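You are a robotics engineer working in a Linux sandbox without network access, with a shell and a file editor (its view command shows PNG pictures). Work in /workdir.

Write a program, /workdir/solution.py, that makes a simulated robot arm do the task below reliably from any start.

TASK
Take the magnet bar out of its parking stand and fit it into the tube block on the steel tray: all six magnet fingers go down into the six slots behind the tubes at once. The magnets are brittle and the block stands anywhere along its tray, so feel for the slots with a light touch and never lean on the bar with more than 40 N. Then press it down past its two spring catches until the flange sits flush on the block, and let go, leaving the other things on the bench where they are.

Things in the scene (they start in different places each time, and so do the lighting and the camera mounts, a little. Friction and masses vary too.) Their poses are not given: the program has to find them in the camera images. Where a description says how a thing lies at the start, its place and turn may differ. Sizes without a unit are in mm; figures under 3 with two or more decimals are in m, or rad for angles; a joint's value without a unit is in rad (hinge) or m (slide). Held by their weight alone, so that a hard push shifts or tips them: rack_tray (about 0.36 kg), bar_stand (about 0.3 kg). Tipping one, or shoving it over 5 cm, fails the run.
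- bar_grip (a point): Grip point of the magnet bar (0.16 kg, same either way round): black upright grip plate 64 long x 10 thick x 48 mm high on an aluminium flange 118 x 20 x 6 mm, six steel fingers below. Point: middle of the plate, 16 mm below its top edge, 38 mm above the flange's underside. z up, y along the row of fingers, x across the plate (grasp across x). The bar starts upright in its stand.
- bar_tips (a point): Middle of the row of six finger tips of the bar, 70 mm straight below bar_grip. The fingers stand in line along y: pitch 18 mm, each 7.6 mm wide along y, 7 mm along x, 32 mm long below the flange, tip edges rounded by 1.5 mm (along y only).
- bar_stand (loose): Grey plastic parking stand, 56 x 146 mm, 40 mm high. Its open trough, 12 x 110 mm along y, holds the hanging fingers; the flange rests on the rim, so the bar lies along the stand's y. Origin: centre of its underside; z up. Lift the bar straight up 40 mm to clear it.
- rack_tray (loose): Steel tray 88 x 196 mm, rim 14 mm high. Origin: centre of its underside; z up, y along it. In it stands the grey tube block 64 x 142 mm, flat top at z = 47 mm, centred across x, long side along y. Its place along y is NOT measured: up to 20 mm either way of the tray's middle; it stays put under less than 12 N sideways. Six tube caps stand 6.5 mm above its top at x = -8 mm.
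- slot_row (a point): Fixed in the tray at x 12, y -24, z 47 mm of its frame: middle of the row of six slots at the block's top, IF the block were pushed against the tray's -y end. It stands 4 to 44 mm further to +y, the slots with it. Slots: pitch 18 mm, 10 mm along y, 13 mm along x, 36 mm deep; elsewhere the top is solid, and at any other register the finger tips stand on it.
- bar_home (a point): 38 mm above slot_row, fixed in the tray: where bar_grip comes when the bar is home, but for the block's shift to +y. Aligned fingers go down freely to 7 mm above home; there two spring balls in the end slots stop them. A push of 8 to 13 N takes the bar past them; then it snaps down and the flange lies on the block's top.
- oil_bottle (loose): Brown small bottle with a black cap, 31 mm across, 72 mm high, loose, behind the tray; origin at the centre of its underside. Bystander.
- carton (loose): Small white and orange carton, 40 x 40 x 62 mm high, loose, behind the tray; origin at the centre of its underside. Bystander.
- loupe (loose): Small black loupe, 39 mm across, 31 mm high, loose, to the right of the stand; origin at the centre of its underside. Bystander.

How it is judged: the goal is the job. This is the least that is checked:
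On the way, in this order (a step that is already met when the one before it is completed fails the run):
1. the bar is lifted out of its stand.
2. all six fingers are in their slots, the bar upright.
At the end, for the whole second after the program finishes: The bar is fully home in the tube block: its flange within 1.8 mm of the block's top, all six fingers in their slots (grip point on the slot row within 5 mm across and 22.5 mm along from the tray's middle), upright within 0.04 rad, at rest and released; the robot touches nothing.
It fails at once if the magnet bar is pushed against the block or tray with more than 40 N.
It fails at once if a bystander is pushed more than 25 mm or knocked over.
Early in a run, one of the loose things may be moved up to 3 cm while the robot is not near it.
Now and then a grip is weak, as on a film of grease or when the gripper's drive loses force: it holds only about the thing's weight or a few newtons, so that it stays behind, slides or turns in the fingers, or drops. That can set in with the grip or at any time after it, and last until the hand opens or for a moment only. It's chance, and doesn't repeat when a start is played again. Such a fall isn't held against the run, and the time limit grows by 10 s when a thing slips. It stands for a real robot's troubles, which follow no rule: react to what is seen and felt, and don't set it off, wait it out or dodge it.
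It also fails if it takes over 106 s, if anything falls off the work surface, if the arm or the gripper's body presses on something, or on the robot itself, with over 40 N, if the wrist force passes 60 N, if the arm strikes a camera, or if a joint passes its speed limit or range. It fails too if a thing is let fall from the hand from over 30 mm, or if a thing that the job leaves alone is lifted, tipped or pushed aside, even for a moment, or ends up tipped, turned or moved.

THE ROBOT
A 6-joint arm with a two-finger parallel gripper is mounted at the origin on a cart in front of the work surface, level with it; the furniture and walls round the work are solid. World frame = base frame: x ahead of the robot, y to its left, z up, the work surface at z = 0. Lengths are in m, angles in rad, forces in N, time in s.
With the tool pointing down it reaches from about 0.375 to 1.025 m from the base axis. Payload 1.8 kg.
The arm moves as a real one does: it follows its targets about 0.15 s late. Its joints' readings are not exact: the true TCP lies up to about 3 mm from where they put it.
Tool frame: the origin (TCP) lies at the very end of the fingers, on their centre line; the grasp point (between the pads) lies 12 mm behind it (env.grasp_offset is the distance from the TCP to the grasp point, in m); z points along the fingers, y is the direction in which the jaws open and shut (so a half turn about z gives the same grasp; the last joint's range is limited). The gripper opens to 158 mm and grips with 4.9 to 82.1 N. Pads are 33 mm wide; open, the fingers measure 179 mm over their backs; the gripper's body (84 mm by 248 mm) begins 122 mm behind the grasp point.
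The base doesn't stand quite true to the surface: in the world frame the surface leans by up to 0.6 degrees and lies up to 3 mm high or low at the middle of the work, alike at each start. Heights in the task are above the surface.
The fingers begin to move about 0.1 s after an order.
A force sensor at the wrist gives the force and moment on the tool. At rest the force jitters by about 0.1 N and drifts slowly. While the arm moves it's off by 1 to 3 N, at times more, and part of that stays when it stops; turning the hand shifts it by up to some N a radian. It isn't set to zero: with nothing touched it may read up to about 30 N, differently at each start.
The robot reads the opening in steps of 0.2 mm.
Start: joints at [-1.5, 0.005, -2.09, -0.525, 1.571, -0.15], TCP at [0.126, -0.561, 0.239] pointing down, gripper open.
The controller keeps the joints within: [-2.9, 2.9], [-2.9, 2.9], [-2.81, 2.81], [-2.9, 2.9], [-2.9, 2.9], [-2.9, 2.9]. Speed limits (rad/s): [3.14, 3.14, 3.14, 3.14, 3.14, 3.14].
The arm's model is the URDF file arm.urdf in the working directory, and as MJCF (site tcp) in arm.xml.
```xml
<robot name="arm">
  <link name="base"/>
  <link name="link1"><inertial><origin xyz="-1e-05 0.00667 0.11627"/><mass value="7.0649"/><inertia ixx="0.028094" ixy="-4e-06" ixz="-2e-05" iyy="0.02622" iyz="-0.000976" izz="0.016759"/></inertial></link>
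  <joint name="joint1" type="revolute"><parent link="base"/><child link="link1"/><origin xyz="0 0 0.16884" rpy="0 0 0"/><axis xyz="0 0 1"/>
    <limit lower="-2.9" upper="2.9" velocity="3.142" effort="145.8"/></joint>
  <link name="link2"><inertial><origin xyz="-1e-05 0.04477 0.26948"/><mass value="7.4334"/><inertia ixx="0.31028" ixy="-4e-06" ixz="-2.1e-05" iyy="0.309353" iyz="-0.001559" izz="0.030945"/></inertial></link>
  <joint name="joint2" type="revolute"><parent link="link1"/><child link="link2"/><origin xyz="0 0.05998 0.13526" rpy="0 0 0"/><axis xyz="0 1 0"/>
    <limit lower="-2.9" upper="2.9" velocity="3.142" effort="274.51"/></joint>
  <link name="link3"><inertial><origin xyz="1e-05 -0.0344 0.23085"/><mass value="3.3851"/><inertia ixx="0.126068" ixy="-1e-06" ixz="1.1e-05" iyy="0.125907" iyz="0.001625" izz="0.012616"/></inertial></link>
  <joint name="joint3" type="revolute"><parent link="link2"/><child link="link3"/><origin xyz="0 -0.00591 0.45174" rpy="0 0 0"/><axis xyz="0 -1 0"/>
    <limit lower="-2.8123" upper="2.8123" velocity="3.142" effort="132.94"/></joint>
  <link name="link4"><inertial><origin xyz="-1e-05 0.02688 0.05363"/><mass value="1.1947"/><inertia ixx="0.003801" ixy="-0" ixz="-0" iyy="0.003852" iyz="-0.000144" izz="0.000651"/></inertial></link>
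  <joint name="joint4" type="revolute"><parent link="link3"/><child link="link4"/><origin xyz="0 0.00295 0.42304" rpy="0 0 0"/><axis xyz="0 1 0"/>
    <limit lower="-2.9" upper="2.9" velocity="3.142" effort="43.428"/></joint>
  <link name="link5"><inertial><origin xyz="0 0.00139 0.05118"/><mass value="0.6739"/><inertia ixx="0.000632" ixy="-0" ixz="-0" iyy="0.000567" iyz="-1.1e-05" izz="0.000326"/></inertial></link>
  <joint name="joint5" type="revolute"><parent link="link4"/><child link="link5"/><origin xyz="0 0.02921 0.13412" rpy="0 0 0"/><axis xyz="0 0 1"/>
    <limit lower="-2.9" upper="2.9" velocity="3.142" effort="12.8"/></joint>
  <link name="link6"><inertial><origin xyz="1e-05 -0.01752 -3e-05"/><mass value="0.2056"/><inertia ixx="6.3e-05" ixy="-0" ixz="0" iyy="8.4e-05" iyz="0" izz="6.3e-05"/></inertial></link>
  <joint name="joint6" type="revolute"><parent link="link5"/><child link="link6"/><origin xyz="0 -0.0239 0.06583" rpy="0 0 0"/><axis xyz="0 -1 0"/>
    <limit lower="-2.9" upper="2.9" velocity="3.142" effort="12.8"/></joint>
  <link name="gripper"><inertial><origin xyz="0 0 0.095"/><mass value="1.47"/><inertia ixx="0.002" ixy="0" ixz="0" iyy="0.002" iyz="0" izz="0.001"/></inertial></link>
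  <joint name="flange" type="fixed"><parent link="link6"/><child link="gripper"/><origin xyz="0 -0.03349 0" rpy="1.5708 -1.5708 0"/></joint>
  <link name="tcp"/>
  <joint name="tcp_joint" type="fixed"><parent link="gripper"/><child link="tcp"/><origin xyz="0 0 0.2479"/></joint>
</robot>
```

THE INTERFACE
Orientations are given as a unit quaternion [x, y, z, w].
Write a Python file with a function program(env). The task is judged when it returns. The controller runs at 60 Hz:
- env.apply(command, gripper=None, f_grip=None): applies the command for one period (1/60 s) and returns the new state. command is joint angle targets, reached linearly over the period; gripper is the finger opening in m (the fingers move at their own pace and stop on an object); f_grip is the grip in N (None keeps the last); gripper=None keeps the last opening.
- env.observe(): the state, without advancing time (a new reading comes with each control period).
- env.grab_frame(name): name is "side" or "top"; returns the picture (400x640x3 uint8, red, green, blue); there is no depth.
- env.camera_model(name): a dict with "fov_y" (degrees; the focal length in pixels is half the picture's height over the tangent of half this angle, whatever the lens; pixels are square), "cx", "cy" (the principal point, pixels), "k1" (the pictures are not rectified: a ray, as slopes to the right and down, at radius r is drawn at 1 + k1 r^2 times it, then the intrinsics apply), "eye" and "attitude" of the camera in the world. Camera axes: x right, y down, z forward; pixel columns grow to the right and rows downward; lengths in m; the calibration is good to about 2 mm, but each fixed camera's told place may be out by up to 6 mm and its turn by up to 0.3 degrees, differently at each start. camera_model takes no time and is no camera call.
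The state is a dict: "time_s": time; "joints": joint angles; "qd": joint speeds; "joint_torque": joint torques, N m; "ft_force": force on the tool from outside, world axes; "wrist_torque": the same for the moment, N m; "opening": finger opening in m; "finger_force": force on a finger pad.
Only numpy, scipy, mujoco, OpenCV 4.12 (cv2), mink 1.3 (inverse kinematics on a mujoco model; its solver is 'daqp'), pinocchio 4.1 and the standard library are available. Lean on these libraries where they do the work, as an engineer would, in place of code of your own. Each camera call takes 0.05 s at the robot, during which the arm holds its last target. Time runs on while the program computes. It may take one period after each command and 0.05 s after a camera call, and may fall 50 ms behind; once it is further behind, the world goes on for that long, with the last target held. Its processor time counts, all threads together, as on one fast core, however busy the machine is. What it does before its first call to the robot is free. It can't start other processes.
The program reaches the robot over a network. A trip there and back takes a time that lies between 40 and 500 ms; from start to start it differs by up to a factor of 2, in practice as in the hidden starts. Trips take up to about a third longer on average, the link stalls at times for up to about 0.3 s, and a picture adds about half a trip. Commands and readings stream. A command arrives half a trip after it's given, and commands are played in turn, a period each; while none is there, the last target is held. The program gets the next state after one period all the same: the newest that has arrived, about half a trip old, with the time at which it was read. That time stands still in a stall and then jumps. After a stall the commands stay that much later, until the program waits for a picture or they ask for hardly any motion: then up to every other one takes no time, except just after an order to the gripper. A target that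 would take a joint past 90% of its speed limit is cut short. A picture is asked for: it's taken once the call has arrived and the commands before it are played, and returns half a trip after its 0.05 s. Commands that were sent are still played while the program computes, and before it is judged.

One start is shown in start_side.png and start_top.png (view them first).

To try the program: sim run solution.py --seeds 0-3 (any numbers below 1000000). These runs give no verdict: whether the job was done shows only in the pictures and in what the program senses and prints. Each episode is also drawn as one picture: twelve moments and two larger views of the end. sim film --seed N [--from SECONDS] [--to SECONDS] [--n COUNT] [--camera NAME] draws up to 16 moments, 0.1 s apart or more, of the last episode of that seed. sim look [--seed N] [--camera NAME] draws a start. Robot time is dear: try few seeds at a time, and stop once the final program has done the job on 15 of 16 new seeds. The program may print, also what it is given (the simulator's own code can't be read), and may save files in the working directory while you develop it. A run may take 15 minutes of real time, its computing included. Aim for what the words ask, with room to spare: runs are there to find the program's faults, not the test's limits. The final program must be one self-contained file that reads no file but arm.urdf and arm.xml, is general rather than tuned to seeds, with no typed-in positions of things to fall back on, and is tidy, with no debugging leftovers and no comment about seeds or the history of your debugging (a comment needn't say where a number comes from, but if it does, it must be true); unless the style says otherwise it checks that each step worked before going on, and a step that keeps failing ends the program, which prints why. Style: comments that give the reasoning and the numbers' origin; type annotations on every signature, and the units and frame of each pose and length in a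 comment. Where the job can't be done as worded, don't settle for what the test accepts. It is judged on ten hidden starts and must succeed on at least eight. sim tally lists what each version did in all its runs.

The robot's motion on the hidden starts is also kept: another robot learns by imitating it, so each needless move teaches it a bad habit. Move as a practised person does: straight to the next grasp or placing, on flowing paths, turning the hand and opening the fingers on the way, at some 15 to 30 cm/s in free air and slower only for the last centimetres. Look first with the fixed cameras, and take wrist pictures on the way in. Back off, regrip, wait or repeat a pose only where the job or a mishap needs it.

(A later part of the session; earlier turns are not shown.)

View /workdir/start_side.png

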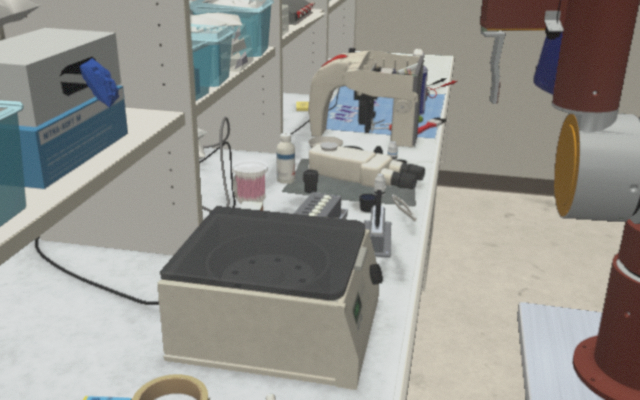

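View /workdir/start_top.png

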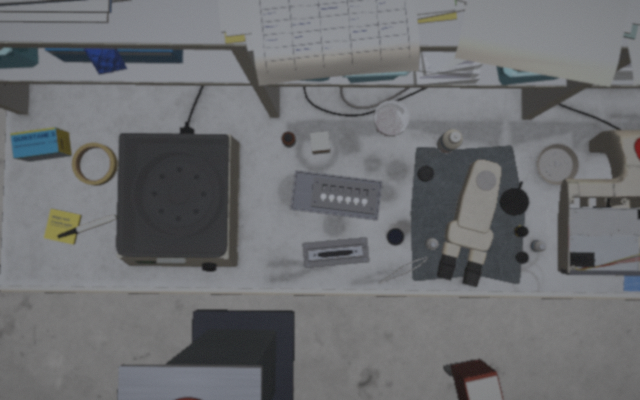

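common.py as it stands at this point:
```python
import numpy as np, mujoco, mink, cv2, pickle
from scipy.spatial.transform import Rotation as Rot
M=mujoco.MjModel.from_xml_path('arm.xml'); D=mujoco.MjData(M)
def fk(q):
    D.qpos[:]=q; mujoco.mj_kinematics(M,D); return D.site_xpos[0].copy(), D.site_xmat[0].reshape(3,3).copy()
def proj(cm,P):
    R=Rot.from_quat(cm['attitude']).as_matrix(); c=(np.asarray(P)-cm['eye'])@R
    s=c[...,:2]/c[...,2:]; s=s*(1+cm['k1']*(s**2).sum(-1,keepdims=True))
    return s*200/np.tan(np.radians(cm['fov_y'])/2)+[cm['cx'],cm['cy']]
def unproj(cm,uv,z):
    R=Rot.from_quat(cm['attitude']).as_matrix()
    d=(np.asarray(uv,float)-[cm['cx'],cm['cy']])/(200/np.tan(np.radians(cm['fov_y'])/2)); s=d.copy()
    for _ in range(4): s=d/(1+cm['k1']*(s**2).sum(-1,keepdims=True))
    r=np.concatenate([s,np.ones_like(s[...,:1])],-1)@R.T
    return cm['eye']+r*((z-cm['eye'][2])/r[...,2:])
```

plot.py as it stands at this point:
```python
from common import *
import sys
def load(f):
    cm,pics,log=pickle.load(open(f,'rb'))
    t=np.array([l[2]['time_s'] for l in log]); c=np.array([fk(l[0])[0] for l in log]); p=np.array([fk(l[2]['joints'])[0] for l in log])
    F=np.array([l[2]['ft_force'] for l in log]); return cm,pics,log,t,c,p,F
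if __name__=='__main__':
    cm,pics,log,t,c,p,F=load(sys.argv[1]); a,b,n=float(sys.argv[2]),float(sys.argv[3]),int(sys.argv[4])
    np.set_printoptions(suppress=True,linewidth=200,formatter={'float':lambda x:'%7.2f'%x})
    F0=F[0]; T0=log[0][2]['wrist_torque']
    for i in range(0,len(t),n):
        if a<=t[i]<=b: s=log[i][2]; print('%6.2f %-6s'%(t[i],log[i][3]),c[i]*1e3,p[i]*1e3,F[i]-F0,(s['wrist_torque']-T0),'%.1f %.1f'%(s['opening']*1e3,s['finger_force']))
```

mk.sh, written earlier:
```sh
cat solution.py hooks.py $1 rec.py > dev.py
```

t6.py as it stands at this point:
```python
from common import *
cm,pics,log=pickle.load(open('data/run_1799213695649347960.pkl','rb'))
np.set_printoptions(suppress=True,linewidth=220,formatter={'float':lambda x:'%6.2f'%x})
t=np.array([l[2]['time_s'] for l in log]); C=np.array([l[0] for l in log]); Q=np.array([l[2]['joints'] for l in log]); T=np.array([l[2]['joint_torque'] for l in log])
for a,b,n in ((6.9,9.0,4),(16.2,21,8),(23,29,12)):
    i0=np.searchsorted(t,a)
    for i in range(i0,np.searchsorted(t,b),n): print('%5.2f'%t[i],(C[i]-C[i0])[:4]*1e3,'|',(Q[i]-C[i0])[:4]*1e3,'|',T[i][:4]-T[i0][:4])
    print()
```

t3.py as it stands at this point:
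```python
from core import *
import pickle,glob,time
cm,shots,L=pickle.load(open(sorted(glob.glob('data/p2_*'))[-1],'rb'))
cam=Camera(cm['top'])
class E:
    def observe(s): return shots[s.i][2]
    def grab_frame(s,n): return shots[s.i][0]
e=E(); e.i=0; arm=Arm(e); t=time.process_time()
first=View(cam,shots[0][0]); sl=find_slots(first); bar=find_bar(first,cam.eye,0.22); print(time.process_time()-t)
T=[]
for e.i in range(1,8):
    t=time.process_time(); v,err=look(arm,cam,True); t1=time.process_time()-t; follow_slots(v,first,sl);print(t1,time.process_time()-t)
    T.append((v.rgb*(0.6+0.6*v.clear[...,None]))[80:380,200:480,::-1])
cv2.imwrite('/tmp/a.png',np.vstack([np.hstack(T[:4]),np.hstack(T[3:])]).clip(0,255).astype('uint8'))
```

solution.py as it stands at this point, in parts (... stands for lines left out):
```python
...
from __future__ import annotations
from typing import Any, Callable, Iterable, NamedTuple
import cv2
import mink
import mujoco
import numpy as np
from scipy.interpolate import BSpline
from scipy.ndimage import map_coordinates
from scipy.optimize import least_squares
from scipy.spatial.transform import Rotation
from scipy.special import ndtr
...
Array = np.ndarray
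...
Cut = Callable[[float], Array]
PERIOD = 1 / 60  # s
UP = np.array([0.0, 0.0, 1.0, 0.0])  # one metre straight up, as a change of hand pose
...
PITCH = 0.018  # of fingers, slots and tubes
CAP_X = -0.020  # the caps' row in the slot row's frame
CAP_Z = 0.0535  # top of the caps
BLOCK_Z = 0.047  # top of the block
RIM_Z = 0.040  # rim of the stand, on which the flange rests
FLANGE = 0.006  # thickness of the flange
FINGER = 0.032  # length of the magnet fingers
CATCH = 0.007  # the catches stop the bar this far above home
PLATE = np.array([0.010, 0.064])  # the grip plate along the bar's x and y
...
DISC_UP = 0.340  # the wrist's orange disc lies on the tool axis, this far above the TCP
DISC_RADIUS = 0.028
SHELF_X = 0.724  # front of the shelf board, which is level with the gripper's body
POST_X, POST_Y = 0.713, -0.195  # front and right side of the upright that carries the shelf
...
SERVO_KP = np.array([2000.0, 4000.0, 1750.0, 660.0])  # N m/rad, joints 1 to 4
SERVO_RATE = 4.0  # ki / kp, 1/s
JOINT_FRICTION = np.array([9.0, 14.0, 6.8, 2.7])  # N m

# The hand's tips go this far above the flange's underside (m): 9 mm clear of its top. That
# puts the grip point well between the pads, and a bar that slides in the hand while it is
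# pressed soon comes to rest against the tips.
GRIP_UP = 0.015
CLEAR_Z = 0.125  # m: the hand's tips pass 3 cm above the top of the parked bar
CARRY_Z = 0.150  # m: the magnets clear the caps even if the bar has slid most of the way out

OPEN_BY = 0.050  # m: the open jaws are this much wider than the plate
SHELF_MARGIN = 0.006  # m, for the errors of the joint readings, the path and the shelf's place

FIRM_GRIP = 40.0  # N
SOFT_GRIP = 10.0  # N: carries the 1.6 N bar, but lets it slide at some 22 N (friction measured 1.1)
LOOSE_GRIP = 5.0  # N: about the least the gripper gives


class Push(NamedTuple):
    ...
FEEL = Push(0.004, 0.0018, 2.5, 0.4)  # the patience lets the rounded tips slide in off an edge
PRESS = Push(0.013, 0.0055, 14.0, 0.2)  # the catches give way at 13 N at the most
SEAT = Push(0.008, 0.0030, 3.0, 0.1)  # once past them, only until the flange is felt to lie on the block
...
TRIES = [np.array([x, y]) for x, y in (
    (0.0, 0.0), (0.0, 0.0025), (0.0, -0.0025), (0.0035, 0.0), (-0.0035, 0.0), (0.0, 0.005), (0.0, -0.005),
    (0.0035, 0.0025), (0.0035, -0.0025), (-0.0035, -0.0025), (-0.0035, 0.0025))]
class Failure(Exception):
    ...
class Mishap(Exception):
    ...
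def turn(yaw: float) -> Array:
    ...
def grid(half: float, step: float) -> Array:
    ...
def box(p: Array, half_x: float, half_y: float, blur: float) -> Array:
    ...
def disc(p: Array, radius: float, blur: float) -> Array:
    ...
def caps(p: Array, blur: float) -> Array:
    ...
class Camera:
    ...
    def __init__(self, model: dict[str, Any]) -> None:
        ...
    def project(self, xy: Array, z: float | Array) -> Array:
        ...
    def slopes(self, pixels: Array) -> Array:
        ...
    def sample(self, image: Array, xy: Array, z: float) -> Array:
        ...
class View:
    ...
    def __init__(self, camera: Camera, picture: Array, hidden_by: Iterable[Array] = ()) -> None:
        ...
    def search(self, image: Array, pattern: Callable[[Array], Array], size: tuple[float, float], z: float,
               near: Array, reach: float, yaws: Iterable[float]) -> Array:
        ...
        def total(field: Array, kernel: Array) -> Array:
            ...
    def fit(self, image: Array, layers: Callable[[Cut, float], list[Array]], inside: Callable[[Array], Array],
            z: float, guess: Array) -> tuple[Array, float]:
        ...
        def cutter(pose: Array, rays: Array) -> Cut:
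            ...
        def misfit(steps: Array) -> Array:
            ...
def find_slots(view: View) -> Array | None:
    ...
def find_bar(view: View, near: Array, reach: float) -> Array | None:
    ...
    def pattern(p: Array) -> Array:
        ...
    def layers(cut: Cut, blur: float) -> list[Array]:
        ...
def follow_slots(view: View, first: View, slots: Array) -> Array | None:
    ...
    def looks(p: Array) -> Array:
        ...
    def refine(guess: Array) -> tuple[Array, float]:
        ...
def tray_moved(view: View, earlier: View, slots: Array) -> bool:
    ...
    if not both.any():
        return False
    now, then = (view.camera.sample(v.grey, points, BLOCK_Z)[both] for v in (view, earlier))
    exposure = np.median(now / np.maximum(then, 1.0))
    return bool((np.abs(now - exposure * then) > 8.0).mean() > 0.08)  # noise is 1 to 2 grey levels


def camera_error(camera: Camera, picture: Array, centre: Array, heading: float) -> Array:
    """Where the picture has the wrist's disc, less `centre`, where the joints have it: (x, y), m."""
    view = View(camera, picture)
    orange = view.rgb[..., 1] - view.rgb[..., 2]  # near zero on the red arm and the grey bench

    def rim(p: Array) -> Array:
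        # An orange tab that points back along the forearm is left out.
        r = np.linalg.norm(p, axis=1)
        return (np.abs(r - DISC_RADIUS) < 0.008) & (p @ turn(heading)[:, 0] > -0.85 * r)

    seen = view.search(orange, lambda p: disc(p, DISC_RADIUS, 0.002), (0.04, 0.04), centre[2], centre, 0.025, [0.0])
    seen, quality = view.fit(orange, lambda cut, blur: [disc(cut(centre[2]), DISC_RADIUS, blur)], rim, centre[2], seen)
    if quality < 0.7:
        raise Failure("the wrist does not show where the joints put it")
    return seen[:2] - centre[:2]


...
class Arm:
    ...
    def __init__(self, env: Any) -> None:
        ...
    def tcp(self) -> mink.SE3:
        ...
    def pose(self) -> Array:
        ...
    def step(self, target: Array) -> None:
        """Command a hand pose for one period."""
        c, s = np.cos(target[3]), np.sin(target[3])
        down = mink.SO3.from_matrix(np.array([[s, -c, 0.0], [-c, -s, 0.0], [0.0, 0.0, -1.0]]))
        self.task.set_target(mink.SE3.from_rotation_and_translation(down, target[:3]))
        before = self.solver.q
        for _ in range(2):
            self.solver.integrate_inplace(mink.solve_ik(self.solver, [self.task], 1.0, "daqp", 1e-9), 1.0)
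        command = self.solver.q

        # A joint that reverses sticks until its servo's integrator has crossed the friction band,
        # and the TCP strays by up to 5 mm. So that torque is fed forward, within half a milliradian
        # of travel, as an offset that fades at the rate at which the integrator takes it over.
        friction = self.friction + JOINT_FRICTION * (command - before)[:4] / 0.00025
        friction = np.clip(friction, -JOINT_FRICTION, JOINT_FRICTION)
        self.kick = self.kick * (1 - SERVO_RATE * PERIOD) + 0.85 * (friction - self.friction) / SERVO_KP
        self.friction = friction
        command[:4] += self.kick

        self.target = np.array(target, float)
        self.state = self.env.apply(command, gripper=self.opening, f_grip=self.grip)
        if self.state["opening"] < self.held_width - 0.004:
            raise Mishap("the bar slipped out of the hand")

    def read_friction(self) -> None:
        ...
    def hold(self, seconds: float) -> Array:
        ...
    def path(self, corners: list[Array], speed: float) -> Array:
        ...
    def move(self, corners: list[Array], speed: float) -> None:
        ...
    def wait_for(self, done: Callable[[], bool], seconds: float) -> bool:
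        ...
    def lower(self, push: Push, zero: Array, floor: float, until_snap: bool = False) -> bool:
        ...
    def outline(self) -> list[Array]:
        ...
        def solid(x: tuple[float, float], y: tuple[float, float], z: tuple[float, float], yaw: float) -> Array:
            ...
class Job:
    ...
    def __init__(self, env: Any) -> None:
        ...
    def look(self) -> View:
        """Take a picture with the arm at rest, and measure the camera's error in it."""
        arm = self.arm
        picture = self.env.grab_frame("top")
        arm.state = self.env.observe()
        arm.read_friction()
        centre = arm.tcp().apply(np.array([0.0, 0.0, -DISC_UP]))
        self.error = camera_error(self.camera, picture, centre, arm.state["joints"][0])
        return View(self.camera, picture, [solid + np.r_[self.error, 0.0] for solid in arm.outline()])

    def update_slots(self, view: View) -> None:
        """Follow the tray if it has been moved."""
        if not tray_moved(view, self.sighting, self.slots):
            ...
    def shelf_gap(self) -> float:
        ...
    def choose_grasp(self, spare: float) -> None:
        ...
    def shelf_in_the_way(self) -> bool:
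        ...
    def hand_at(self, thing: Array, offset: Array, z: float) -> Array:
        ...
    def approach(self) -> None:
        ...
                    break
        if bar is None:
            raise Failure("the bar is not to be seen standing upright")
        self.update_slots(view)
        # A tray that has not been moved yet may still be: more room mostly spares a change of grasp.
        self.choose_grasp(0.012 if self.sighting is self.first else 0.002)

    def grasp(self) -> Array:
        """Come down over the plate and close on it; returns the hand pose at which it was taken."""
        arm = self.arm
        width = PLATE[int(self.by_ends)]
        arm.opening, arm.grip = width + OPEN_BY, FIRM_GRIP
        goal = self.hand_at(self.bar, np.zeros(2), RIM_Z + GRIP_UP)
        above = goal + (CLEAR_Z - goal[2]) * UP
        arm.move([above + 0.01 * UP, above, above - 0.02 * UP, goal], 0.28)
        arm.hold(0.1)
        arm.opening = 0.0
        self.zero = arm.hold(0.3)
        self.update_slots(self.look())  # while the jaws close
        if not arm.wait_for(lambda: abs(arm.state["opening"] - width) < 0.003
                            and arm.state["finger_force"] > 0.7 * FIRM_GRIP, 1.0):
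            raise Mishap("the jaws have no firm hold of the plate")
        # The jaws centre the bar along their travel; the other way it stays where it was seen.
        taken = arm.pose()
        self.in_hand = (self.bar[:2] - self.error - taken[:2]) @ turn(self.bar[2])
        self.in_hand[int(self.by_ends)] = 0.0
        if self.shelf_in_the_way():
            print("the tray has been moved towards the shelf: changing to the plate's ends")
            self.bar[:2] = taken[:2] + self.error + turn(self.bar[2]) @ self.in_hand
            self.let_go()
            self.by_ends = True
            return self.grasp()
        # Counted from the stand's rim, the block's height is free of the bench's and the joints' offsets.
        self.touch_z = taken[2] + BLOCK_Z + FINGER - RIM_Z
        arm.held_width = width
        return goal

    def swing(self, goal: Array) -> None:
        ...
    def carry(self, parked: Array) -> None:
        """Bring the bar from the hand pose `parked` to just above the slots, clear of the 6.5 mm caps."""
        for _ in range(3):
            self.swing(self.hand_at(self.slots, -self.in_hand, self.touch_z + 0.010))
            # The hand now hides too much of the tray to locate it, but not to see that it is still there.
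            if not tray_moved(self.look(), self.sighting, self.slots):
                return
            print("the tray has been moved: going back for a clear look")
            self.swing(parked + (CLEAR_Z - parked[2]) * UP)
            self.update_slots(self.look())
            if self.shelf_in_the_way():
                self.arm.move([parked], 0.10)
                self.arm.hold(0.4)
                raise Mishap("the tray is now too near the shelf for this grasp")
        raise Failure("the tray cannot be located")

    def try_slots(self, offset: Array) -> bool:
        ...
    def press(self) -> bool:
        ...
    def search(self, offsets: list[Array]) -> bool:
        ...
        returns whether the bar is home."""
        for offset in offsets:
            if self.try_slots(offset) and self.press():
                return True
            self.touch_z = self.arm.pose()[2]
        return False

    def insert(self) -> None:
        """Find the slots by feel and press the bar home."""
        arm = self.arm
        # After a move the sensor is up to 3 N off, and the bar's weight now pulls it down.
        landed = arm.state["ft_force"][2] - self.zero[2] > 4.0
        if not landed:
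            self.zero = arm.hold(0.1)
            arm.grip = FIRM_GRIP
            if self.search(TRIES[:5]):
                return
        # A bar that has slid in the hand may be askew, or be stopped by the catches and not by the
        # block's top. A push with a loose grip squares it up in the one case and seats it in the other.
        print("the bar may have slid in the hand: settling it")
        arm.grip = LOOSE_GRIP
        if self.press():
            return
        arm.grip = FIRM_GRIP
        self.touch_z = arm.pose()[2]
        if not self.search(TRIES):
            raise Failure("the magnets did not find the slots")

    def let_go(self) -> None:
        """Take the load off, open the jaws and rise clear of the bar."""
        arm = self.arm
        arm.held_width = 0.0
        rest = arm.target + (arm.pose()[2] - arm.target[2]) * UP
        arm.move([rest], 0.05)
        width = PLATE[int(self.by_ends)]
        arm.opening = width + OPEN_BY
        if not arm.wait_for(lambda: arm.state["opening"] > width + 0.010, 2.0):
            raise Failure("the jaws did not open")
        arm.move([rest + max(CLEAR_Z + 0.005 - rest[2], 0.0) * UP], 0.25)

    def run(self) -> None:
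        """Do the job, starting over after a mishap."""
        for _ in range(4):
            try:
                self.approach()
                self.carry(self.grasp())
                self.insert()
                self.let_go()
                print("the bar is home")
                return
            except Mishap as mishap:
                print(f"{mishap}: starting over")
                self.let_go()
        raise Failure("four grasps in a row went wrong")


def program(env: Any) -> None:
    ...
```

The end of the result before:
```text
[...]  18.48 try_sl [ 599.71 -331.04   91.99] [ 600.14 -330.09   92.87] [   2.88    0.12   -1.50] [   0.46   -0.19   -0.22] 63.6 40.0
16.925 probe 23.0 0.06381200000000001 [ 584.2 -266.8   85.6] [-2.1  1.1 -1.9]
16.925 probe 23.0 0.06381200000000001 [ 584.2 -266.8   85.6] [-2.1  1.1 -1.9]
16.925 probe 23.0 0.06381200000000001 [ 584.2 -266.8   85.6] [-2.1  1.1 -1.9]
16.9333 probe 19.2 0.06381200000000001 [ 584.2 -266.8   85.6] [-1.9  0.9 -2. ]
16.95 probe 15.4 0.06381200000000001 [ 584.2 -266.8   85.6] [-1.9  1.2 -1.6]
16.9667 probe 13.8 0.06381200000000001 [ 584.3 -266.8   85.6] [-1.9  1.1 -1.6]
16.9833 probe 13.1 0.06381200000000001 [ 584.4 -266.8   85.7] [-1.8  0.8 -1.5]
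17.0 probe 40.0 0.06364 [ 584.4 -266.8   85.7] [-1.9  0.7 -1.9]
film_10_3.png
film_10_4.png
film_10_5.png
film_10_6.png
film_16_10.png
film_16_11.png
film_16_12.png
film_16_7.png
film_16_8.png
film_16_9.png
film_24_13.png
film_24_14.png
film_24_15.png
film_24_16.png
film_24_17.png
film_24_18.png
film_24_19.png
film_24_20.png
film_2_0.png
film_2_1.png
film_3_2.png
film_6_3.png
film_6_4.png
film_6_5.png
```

```bash
cd /workdir; python - <<'E'
s=open('solution.py').read()
def rep(a,b):
    global s
    assert s.count(a)==1,a
    s=s.replace(a,b)
rep("CARRY_Z = 0.150","CARRY_Z = 0.140")
rep("SHELF_MARGIN = 0.006","SHELF_MARGIN = 0.007")
rep("centre: Array, heading: float) -> Array:","centre: Array, heading: float) -> Array | None:")
rep('''where the joints have it: (x, y), m."""''','''where the joints have it: (x, y), m.
    `heading` is the forearm's direction (rad)."""''')
rep('''    if quality < 0.7:
        raise Failure("the wrist does not show where the joints put it")
    return seen[:2] - centre[:2]
''','''    return seen[:2] - centre[:2] if quality > 0.8 else None
''')
rep('''        self.error = camera_error(self.camera, picture, centre, arm.state["joints"][0])
''','''        error = camera_error(self.camera, picture, centre, arm.state["joints"][0])
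        if error is not None:  # else the last one stands: it changes by a millimetre or two across the work
            self.error = error
        elif not self.error.any():
            raise Failure("the wrist does not show where the joints put it")
''')
rep('''    def grasp(self) -> Array:
        """Come down over the plate and close on it; returns the hand pose at which it was taken."""
''','''    def check_hold(self) -> None:
        """Make sure that the jaws have closed firmly on the plate."""
        arm = self.arm
        width = PLATE[int(self.by_ends)]
        for _ in range(3):
            if not arm.wait_for(lambda: abs(arm.state["opening"] - width) < 0.003, 1.5):
                raise Mishap("the jaws did not close on the plate")
            if arm.wait_for(lambda: arm.state["finger_force"] > 0.7 * FIRM_GRIP, 0.5):
                return
            print("the grip is weak: closing again")
            arm.opening = width + 0.012
            arm.wait_for(lambda: arm.state["opening"] > width + 0.006, 1.5)
            arm.opening = 0.0
        raise Failure("the jaws do not grip firmly")

    def grasp(self, rest_z: float) -> Array:
        """Come down over the bar, whose flange rests at the height `rest_z` (m), and close on the
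        plate; returns the hand pose at which it was taken."""
''')
rep('''        width = PLATE[int(self.by_ends)]
        arm.opening, arm.grip = width + OPEN_BY, FIRM_GRIP
''','''        arm.opening, arm.grip = PLATE[int(self.by_ends)] + OPEN_BY, FIRM_GRIP
''')
rep("np.zeros(2), RIM_Z + GRIP_UP)","np.zeros(2), rest_z + GRIP_UP)")
i=s.index('        if not arm.wait_for(lambda: abs(arm.state["opening"] - width) < 0.003\n'); j=s.index("        # The jaws centre")
s=s[:i]+"        self.check_hold()\n"+s[j:]
rep("return self.grasp()","return self.grasp(rest_z)")
rep("BLOCK_Z + FINGER - RIM_Z\n        arm.held_width = width","BLOCK_Z + FINGER - rest_z\n        arm.held_width = PLATE[int(self.by_ends)]")
rep("Counted from the stand's rim,","Counted from where the bar rested,")
rep('''    def insert(self) -> None:
        """Find the slots by feel and press the bar home."""
        arm = self.arm
        # After a move the sensor is up to 3 N off, and the bar's weight now pulls it down.
        landed = arm.state["ft_force"][2] - self.zero[2] > 4.0
''','''    def insert(self, in_block: bool) -> None:
        """Find the slots by feel, unless the bar is `in_block` already, and press it home."""
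        arm = self.arm
        # A move leaves the sensor up to 3 N off; more than that means that the bar has landed.
        landed = in_block or arm.state["ft_force"][2] - self.zero[2] > 4.0
''')
rep('''                self.carry(self.grasp())
                self.insert()
''','''                # A bar that got away over the block may have dropped into its slots.
                in_block = np.linalg.norm(self.bar[:2] - self.slots[:2]) < 0.008
                parked = self.grasp(BLOCK_Z + CATCH if in_block else RIM_Z)
                if not in_block:
                    self.carry(parked)
                self.insert(in_block)
''')
rep('''starting over")
''','''starting over")
                self.arm.held_width = 0.0
                self.arm.hold(0.6)  # for the arm and its readings to catch up with the target
''')
rep('''                self.arm.hold(0.4)
                raise Mishap''','''                raise Mishap''')
open('solution.py','w').write(s)
E
python - <<'E'
from common import *
cm,pics,log=pickle.load(open('data/run_1799213695649347960.pkl','rb'))
for h in (0.13,0.15,0.17,0.19):
    P=unproj(cm['top'],[[228,148],[228,268]],h); print(h,P.round(3).tolist(),proj(cm['side'],P).round())
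cv2.imwrite('/tmp/a.png',np.hstack([pics[0][1],pics[1][1]])[...,::-1])
E
cat > fault.py <<'E'

import os
_MODE=None
_init=Job.__init__
def _i(s,env):
    global _MODE
    _init(s,env); _MODE=FAULTS[int(abs(s.camera.eye[0])*1e6)%len(FAULTS)] ; print('  FAULT',_MODE); s.arm.job=s
Job.__init__=_i
_step=Arm.step; _done=[0]
def _st(s,t):
    k,v=_MODE; o=s.opening
    if k=='slide' and s.held_width and not _done[0]:
        if t[2]<0.055+v+0.012: s.opening=s.held_width+0.0008
        else: _done[0]=1
    if k=='late' and s.held_width and _done[0]<v and (s.grip==SOFT_GRIP) and t[2]<0.13:
        _done[0]+=1; s.opening=s.held_width+0.004
    try: _step(s,t)
    finally: s.opening=o
Arm.step=_st
_carry=Job.carry
def _c(s,p):
    _carry(s,p)
    if _MODE[0]=='off': s.in_hand=s.in_hand+np.array(_MODE[1])
    if _MODE[0]=='slide' and _MODE[1]<0.04: s.in_hand=s.in_hand+np.array([0,0.004])
Job.carry=_c
_tm_=tray_moved
def tray_moved(v,e,sl):
    if _MODE[0]=='moved' and not _done[0] and sys._getframe(1).f_code.co_name=='carry': _done[0]=1; return True
    return _tm_(v,e,sl)
import sys
E
run(){ echo "FAULTS=[$1]" > f0.py; sh mk.sh "f0.py fault.py"; sim run dev.py --seeds $2 | grep -v -e data/run; }
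run "('slide',0.06)" 15; run "('slide',0.03)" 17;  run "('off',(0.0,0.004))" 13-14
```

View /tmp/a.png

```text
0.13 [[0.64, -0.109, 0.13], [0.392, -0.106, 0.13]] [[232. 204.]
 [382. 216.]]
0.15 [[0.637, -0.112, 0.15], [0.393, -0.109, 0.15]] [[234. 193.]
 [382. 203.]]
0.17 [[0.634, -0.115, 0.17], [0.394, -0.112, 0.17]] [[235. 181.]
 [381. 191.]]
0.19 [[0.631, -0.118, 0.19], [0.395, -0.116, 0.19]] [[237. 169.]
 [381. 179.]]
seed 15: ran (20.77 s, 0.54 s of it while the program computed)
  peaks (forces smoothed over 0.04 s; joint_speed as a share of its limit): {'wrist_N': 11.92, 'joint_speed': 0.31}
  printed:
      FAULT ('slide', 0.06)
      [2.3] approach bar [399.6, -266.3, 322.5] ends False err [0.5, 1.6] slots [547.0, -291.8, -200.4] moved [0.0, 0.0, 0.0] gap 47.6
      [4.5] grasp in_hand [0.0, -0.7] touch 94.6 err [0.5, 2.2] slots [566.8, -275.7, -199.0] moved [19.8, 16.1, 1.4] gap 27.8
    the bar slipped out of the hand: starting over
      [6.9] let_go 
      [8.5] approach bar [398.8, -266.7, 327.0] ends False err [1.7, 2.0] slots [566.8, -275.7, -199.0] moved [19.8, 16.1, 1.4] gap 29.0
      [10.8] grasp in_hand [0.0, -0.5] touch 94.7 err [0.6, 2.1] slots [566.8, -275.7, -199.0] moved [19.8, 16.1, 1.4] gap 27.9
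      [13.3] carry err [1.1, 1.7]
      [15.4] try_slots True z -2.6 off [0.1, 0.1]
      [18.2] press True z -0.4 off [0.5, 0.1] F [-1.4  2.   6.5]
      [19.3] let_go 
    the bar is home
seed 15 drawn, picture: /workdir/pics/film_25_15.png
1 run
seed 17: ran (23.87 s, 0.57 s of it while the program computed)
  peaks (forces smoothed over 0.04 s; joint_speed as a share of its limit): {'wrist_N': 18.85, 'joint_speed': 0.37}
  printed:
      FAULT ('slide', 0.03)
      [2.2] approach bar [403.2, -339.8, 166.8] ends True err [-6.1, 3.1] slots [580.6, -304.5, -62.4] moved [0.0, 0.0, 0.0] gap 10.9
      [5.9] grasp in_hand [-0.5, 0.0] touch 94.3 err [-5.8, 3.7] slots [581.1, -321.1, -67.6] moved [0.4, -16.6, -5.2] gap 10.6
      [8.5] carry err [-5.5, 2.8]
      [10.0] try_slots False z 0.3 off [-0.4, -0.6]
      [12.4] try_slots False z -2.4 off [0.1, 2.7]
      [15.0] try_slots True z -2.5 off [-0.3, -3.1]
      [21.3] press True z 0.0 off [10.2, -2.9] F [ 3.9 -0.4 10.1]
      [22.4] let_go 
    the bar is home
seed 17 drawn, picture: /workdir/pics/film_26_17.png
1 run
seed 13: ran (19.82 s, 0.54 s of it while the program computed)
  peaks (forces smoothed over 0.04 s; joint_speed as a share of its limit): {'wrist_N': 11.55, 'joint_speed': 0.3}
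  printed:
      FAULT ('off', (0.0, 0.004))
      [2.6] approach bar [373.5, -267.6, 88.5] ends False err [4.5, 3.1] slots [531.3, -306.1, -105.6] moved [-6.3, -27.3, 1.0] gap 69.4
      [4.9] grasp in_hand [0.0, -0.7] touch 94.6 err [5.3, 3.8] slots [531.3, -306.1, -105.6] moved [-6.3, -27.3, 1.0] gap 70.2
      [7.4] carry err [4.7, 3.2]
      [9.8] try_slots False z -0.2 off [1.3, -1.1]
      [12.9] try_slots True z -2.6 off [0.2, 3.0]
      [17.0] press True z -0.0 off [1.5, 1.8] F [-2.4  3.6 10.7]
      [18.1] let_go 
    the bar is home
seed 14: ran (19.9 s, 0.51 s of it while the program computed)
  peaks (forces smoothed over 0.04 s; joint_speed as a share of its limit): {'wrist_N': 10.69, 'joint_speed': 0.37}
  printed:
      FAULT ('off', (0.0, 0.004))
      [2.7] approach bar [468.0, -321.8, 177.3] ends True err [-2.2, 5.8] slots [579.8, -277.1, 164.9] moved [0.0, 0.0, 0.0] gap 12.8
      [6.5] grasp in_hand [-0.0, 0.0] touch 94.3 err [-2.5, 6.6] slots [600.5, -281.9, 166.0] moved [20.6, -4.8, 1.1] gap -8.2
      [8.7] carry err [-2.2, 6.6]
      [11.2] try_slots False z -0.4 off [1.1, -1.1]
      [13.9] try_slots True z -2.5 off [0.2, 3.0]
      [17.1] press True z -0.0 off [0.9, 1.6] F [-2.3  2.8  8. ]
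      [18.3] let_go 
    the bar is home
seed 13 drawn, picture: /workdir/pics/film_28_13.png
seed 14 drawn, picture: /workdir/pics/film_28_14.png
2 run
```

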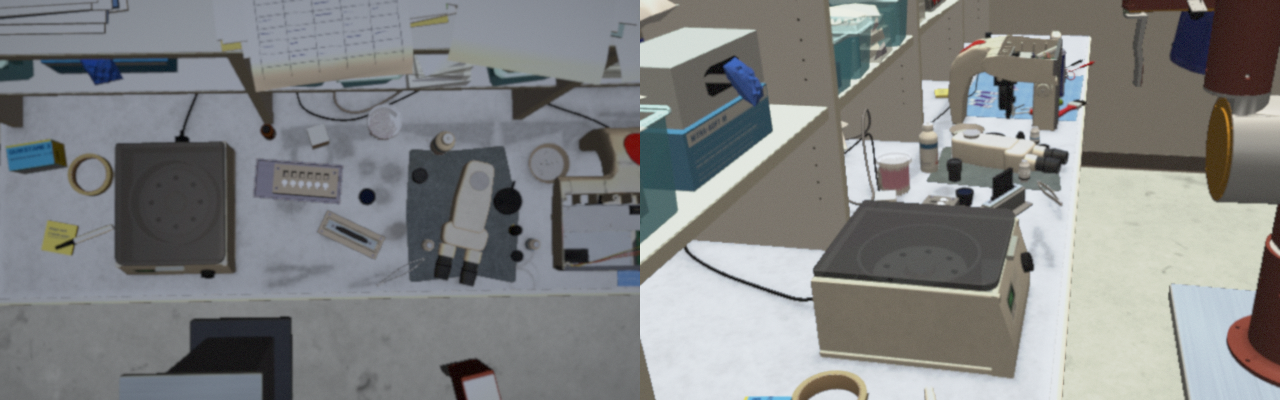

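```bash
cd /workdir; f=$(ls data/run* | tail -3 | head -1); python plot.py $f 5.5 23 12 | cut -c1-150; sim film --seed 17 --from 6 --to 23 --n 16
```

View /workdir/pics/film_26_17.png

```text
  5.62 grasp  [ 409.25 -342.87   54.99] [ 409.66 -343.10   55.51] [  -2.01   -1.68    0.52] [   0.40    0.21    0.95] 110.6 0.0
  6.31 carry  [ 411.18 -345.11   60.38] [ 409.55 -343.02   55.26] [  -2.64   -0.87    3.11] [   0.61    0.44    0.94] 63.6 40.0
  6.52 carry  [ 410.39 -343.48   74.15] [ 409.32 -342.74   55.28] [  -1.66   -1.96   -0.10] [   0.36    0.17    0.94] 64.7 0.0
  6.71 carry  [ 411.56 -342.91  106.86] [ 408.13 -341.41   63.98] [  -2.44   -2.02   -0.86] [   0.41    0.21    0.95] 64.8 0.0
  6.90 carry  [ 443.40 -338.89  132.36] [ 408.86 -342.14   87.15] [  -1.43   -0.84   -1.12] [   0.41    0.21    0.96] 64.8 0.0
  7.10 carry  [ 496.56 -333.80  137.80] [ 421.47 -341.83  122.09] [  -6.58   -1.25   -0.96] [   0.30    0.79    0.97] 62.3 40.0
  7.31 carry  [ 546.49 -328.85  137.64] [ 470.14 -338.00  139.00] [  -1.92   -0.81   -0.70] [   0.26    0.24    0.92] 62.3 40.0
  7.51 carry  [ 584.29 -326.30  131.14] [ 521.45 -331.84  140.31] [  -0.93    0.12   -1.94] [   0.36    0.13    0.92] 62.3 40.0
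  7.71 carry  [ 586.14 -323.85  108.38] [ 565.93 -327.44  137.50] [  -2.22   -1.49   -1.61] [   0.40    0.04    0.88] 63.3 10.0
  7.91 carry  [ 586.87 -324.37  103.68] [ 592.98 -328.53  129.97] [   5.76   -1.36   17.59] [   0.00   -1.69    0.92] 63.6 10.0
  8.10 carry  [ 587.18 -324.61  103.99] [ 583.99 -323.38  105.62] [  -2.90   -0.67   -2.57] [   0.40    0.56    0.86] 63.8 10.0
  8.58        [ 587.32 -324.71  104.14] [ 586.90 -324.77  104.17] [  -2.83   -1.33   -0.36] [   0.29    0.48    0.87] 63.8 10.0
  8.77 try_sl [ 585.32 -329.61  100.73] [ 586.93 -324.69  103.96] [  -2.87   -0.99   -0.23] [   0.28    0.49    0.87] 63.1 40.0
  9.00 try_sl [ 585.21 -328.32   95.27] [ 587.35 -324.91  102.66] [  -2.87   -0.72    0.57] [   0.49    0.61    0.86] 63.1 40.0
  9.19 try_sl [ 586.14 -328.11   95.81] [ 586.91 -327.45   97.34] [  -3.97   -0.33    1.14] [   0.49    0.97    0.84] 63.1 40.0
  9.38 try_sl [ 586.51 -327.92   95.38] [ 586.92 -328.12   96.45] [  -4.41   -0.11    1.91] [   0.59    1.07    0.81] 63.1 40.0
  9.59 try_sl [ 586.54 -327.85   94.69] [ 586.84 -328.33   96.22] [  -4.33   -0.32    2.50] [   0.58    1.06    0.84] 63.1 40.0
  9.77 try_sl [ 586.50 -327.80   93.94] [ 586.60 -328.54   95.43] [  -4.29   -0.77    2.16] [   0.40    1.08    0.86] 63.1 40.0
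 10.00 try_sl [ 586.43 -327.75   93.67] [ 586.41 -328.47   94.46] [  -4.68   -1.38    3.03] [   0.31    1.15    0.88] 63.1 40.0
 10.18 try_sl [ 587.79 -328.74  100.33] [ 586.32 -328.33   93.73] [  -4.82   -1.50    2.98] [   0.29    1.20    0.88] 63.1 40.0
 10.39 try_sl [ 587.06 -328.19   98.75] [ 585.34 -328.02   94.76] [  -5.57   -2.36    1.41] [   0.09    1.20    0.90] 63.1 40.0
 10.59 try_sl [ 587.79 -323.59   97.06] [ 586.13 -327.24   96.49] [  -4.07   -1.42   -0.10] [   0.37    0.94    0.92] 63.1 40.0
 10.79 try_sl [ 586.95 -322.61   93.45] [ 586.58 -327.32   97.32] [  -4.00   -0.97   -0.29] [   0.44    0.88    0.90] 63.1 40.0
 10.99 try_sl [ 587.00 -324.21   94.43] [ 587.56 -325.90   97.52] [  -3.91   -1.53    0.52] [   0.22    0.86    0.91] 63.1 40.0
 11.19 try_sl [ 587.02 -324.91   95.08] [ 587.66 -325.72   97.31] [  -3.82   -1.72    0.93] [   0.22    0.89    0.93] 63.1 40.0
 11.38 try_sl [ 587.03 -325.21   94.83] [ 587.30 -325.03   95.90] [  -4.07   -1.91    1.20] [   0.33    0.93    0.91] 63.1 40.0
 11.59 try_sl [ 587.03 -325.35   94.17] [ 587.28 -324.93   95.24] [  -4.12   -1.36    1.83] [   0.42    0.96    0.89] 63.1 40.0
 11.80 try_sl [ 587.03 -325.41   93.43] [ 587.32 -325.05   94.57] [  -3.98   -1.17    2.03] [   0.48    1.02    0.90] 63.1 40.0
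 11.99 try_sl [ 587.03 -325.43   92.65] [ 587.14 -325.08   93.70] [  -4.18   -1.24    2.52] [   0.48    1.07    0.92] 63.1 40.0
 12.18 try_sl [ 587.03 -325.44   91.86] [ 587.11 -325.16   93.04] [  -4.53   -1.15    2.66] [   0.47    1.13    0.91] 63.1 40.0
 12.38 try_sl [ 587.03 -325.45   91.07] [ 587.13 -325.25   92.34] [  -4.49   -1.04    2.78] [   0.47    1.19    0.91] 63.1 40.0
 12.59 try_sl [ 588.78 -326.74   98.76] [ 587.14 -325.32   91.56] [  -5.05   -0.85    3.33] [   0.49    1.25    0.90] 63.1 40.0
 12.79 try_sl [ 587.80 -326.01   96.71] [ 586.92 -325.33   91.34] [  -4.67   -1.12    3.01] [   0.41    1.24    0.91] 63.1 40.0
 12.99 try_sl [ 587.37 -325.70   95.80] [ 586.70 -324.82   93.75] [  -4.28   -1.37    0.06] [   0.35    0.92    0.92] 63.1 40.0
 13.18 try_sl [ 584.60 -331.55   92.36] [ 587.01 -324.81   94.58] [  -4.03   -1.02   -0.21] [   0.43    0.86    0.92] 63.1 40.0
 13.39 try_sl [ 585.73 -331.54   92.65] [ 587.12 -326.62   95.38] [  -3.84   -0.37   -1.02] [   0.64    0.76    0.92] 63.1 40.0
 13.59 try_sl [ 585.91 -330.64   92.78] [ 587.09 -330.80   95.39] [  -3.72   -1.18    0.74] [   0.43    0.69    0.93] 63.1 40.0
 13.79 try_sl [ 585.30 -329.75   91.67] [ 586.60 -330.82   93.93] [  -3.83   -1.02    0.86] [   0.42    0.77    0.93] 63.1 40.0
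 13.99 try_sl [ 586.09 -330.14   91.66] [ 586.69 -330.82   93.42] [  -3.78   -0.68    0.95] [   0.51    0.83    0.91] 63.1 40.0
 14.20 try_sl [ 586.43 -330.31   91.20] [ 586.58 -330.97   92.67] [  -3.87   -1.10    1.44] [   0.44    0.91    0.92] 63.1 40.0
 14.40 try_sl [ 586.58 -330.38   90.55] [ 586.40 -330.90   91.79] [  -4.09   -0.80    1.99] [   0.45    0.97    0.92] 63.1 40.0
 14.57 try_sl [ 586.65 -330.41   89.81] [ 586.32 -330.91   91.11] [  -4.49   -1.12    2.14] [   0.46    1.02    0.92] 63.1 40.0
 14.79 try_sl [ 586.67 -330.43   89.04] [ 586.35 -330.97   90.27] [  -4.52   -0.74    2.27] [   0.48    1.09    0.92] 63.1 40.0
 14.99 press  [ 586.69 -330.43   88.32] [ 586.35 -331.04   89.53] [  -4.77   -1.01    2.79] [   0.51    1.17    0.92] 63.1 40.0
 15.20 press  [ 586.69 -330.44   86.08] [ 586.44 -331.08   89.12] [  -4.76   -0.69    3.22] [   0.54    1.21    0.91] 63.1 40.0
 15.38 press  [ 586.69 -330.44   83.52] [ 586.44 -331.15   88.40] [  -4.74   -0.62    3.62] [   0.55    1.28    0.92] 63.1 40.0
 15.57 press  [ 586.70 -330.43   81.89] [ 587.00 -331.28   86.87] [  -4.50   -0.03    5.10] [   0.51    1.13    0.91] 63.1 40.0
 15.78 press  [ 586.95 -329.93   80.59] [ 588.62 -331.43   85.68] [  -3.00    0.66    8.10] [   0.79    0.78    0.85] 63.1 40.0
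 15.98 press  [ 588.06 -327.95   79.66] [ 589.75 -331.56   84.84] [  -2.02    1.08    8.74] [   0.89    0.48    0.85] 63.1 40.0
 16.20 press  [ 587.88 -328.38   78.92] [ 590.58 -331.65   84.17] [  -1.81    1.45   10.07] [   1.03    0.36    0.84] 63.1 40.0
 16.39 press  [ 588.06 -329.36   78.78] [ 591.19 -331.56   83.70] [  -1.75   -0.51   10.04] [   0.57    0.39    0.83] 63.1 40.0
 16.60 press  [ 589.41 -330.63   79.56] [ 591.69 -331.61   83.27] [  -1.29   -0.51   10.34] [   0.60    0.26    0.84] 63.1 40.0
 16.78 press  [ 589.06 -330.28   78.63] [ 592.09 -331.66   82.92] [  -0.49   -0.41   10.48] [   0.60    0.10    0.86] 63.1 40.0
 16.99 press  [ 588.75 -329.77   77.72] [ 592.42 -331.69   82.61] [  -0.31   -0.14   11.22] [   0.62   -0.02    0.85] 63.1 40.0
 17.19 press  [ 588.85 -329.47   77.12] [ 592.81 -331.73   82.25] [   0.17   -0.05   11.86] [   0.63   -0.14    0.86] 63.1 40.0
 17.38 press  [ 589.12 -329.27   76.64] [ 593.13 -331.75   81.93] [   0.94   -0.29   11.90] [   0.60   -0.34    0.86] 63.1 40.0
 17.59 press  [ 589.46 -329.11   76.31] [ 593.43 -331.78   81.62] [   1.06   -0.09   12.55] [   0.57   -0.46    0.86] 63.1 40.0
 17.79 press  [ 589.83 -328.95   75.97] [ 593.69 -331.79   81.35] [   1.75    0.02   13.11] [   0.59   -0.58    0.86] 63.1 40.0
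 17.98 press  [ 590.22 -328.80   75.49] [ 592.90 -332.03   80.33] [   1.11   -0.86   11.86] [   0.35   -0.40    0.88] 63.1 40.0
 18.18 press  [ 590.62 -328.77   74.61] [ 593.10 -332.05   80.04] [   1.52   -1.51   12.57] [   0.24   -0.51    0.91] 63.1 40.0
 18.40 press  [ 591.02 -328.81   73.59] [ 592.85 -331.75   78.40] [   1.04   -1.83   11.48] [   0.13   -0.33    0.90] 63.3 40.0
 18.58 press  [ 591.41 -328.89   72.60] [ 593.23 -331.75   77.90] [   1.59   -2.09   12.12] [   0.08   -0.44    0.89] 63.3 40.0
 18.78 press  [ 591.81 -328.97   71.44] [ 593.14 -331.48   76.14] [   0.87   -1.70   11.37] [   0.15   -0.27    0.90] 63.3 40.0
 18.98 press  [ 592.21 -329.01   70.20] [ 593.63 -331.51   75.52] [   0.62   -1.33   11.94] [   0.26   -0.17    0.88] 63.3 40.0
 19.20 press  [ 592.61 -329.03   69.30] [ 594.60 -331.57   74.24] [   1.45   -1.38   11.72] [   0.25   -0.42    0.88] 63.3 40.0
 19.39 press  [ 593.01 -329.04   68.30] [ 595.09 -331.60   73.57] [   1.22   -1.13   12.26] [   0.30   -0.35    0.88] 63.3 40.0
 19.58 press  [ 593.41 -329.05   67.23] [ 594.92 -331.56   71.99] [   0.97   -1.56   11.96] [   0.25   -0.25    0.89] 63.3 40.0
 19.79 press  [ 593.81 -329.08   66.00] [ 595.46 -331.59   71.22] [   0.94   -1.43   11.31] [   0.26   -0.26    0.91] 63.3 40.0
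 19.97 press  [ 594.21 -329.10   65.15] [ 596.09 -331.63   70.21] [   1.05   -1.44   11.25] [   0.29   -0.32    0.90] 63.3 40.0
 20.18 press  [ 594.61 -329.14   63.58] [ 595.99 -331.60   68.79] [   0.67   -1.39   11.69] [   0.29   -0.13    0.89] 63.3 40.0
 20.40 press  [ 595.01 -329.16   62.72] [ 596.64 -331.64   67.54] [   1.21   -1.84   11.48] [   0.26   -0.25    0.89] 63.3 40.0
 20.58 press  [ 595.41 -329.21   61.10] [ 596.62 -331.59   66.10] [   0.99   -1.62   10.76] [   0.20   -0.19    0.90] 63.3 40.0
 20.77 press  [ 595.81 -329.24   60.05] [ 597.14 -331.63   65.07] [   1.22   -1.47   11.04] [   0.23   -0.21    0.92] 63.5 40.0
 21.00 press  [ 596.21 -329.28   58.39] [ 596.39 -331.48   62.59] [  -0.96   -1.81   10.71] [   0.36    0.33    0.89] 63.5 40.0
 21.18 press  [ 596.61 -329.31   56.18] [ 596.39 -331.45   61.14] [  -0.72   -1.80    9.87] [   0.27    0.24    0.91] 63.5 40.0
 21.39 let_go [ 596.38 -329.06   60.76] [ 597.07 -331.55   59.43] [  -3.08    0.82   15.55] [   0.99    1.00    0.89] 63.5 40.0
 21.59 let_go [ 596.58 -329.21   61.10] [ 597.26 -331.57   59.11] [  -5.29    1.72   18.17] [   1.28    1.68    0.85] 63.5 40.0
 21.80 let_go [ 596.66 -329.27   60.58] [ 593.91 -328.91   55.71] [  -4.04   -0.17   -1.03] [   0.42    0.24    0.89] 79.8 0.0
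 21.99 let_go [ 596.70 -329.29   75.91] [ 595.15 -328.66   57.21] [  -2.01   -0.75   -0.41] [   0.37    0.15    0.90] 112.8 0.0
 22.17 let_go [ 596.71 -329.30  114.50] [ 595.05 -328.24   61.23] [  -1.62   -0.36   -1.61] [   0.34    0.12    0.89] 114.0 0.0
 22.38 let_go [ 596.72 -329.31  130.02] [ 596.83 -329.07   94.88] [  -2.75   -0.90   -0.41] [   0.33    0.11    0.88] 114.0 0.0
picture: /workdir/pics/part_2_17.png
```

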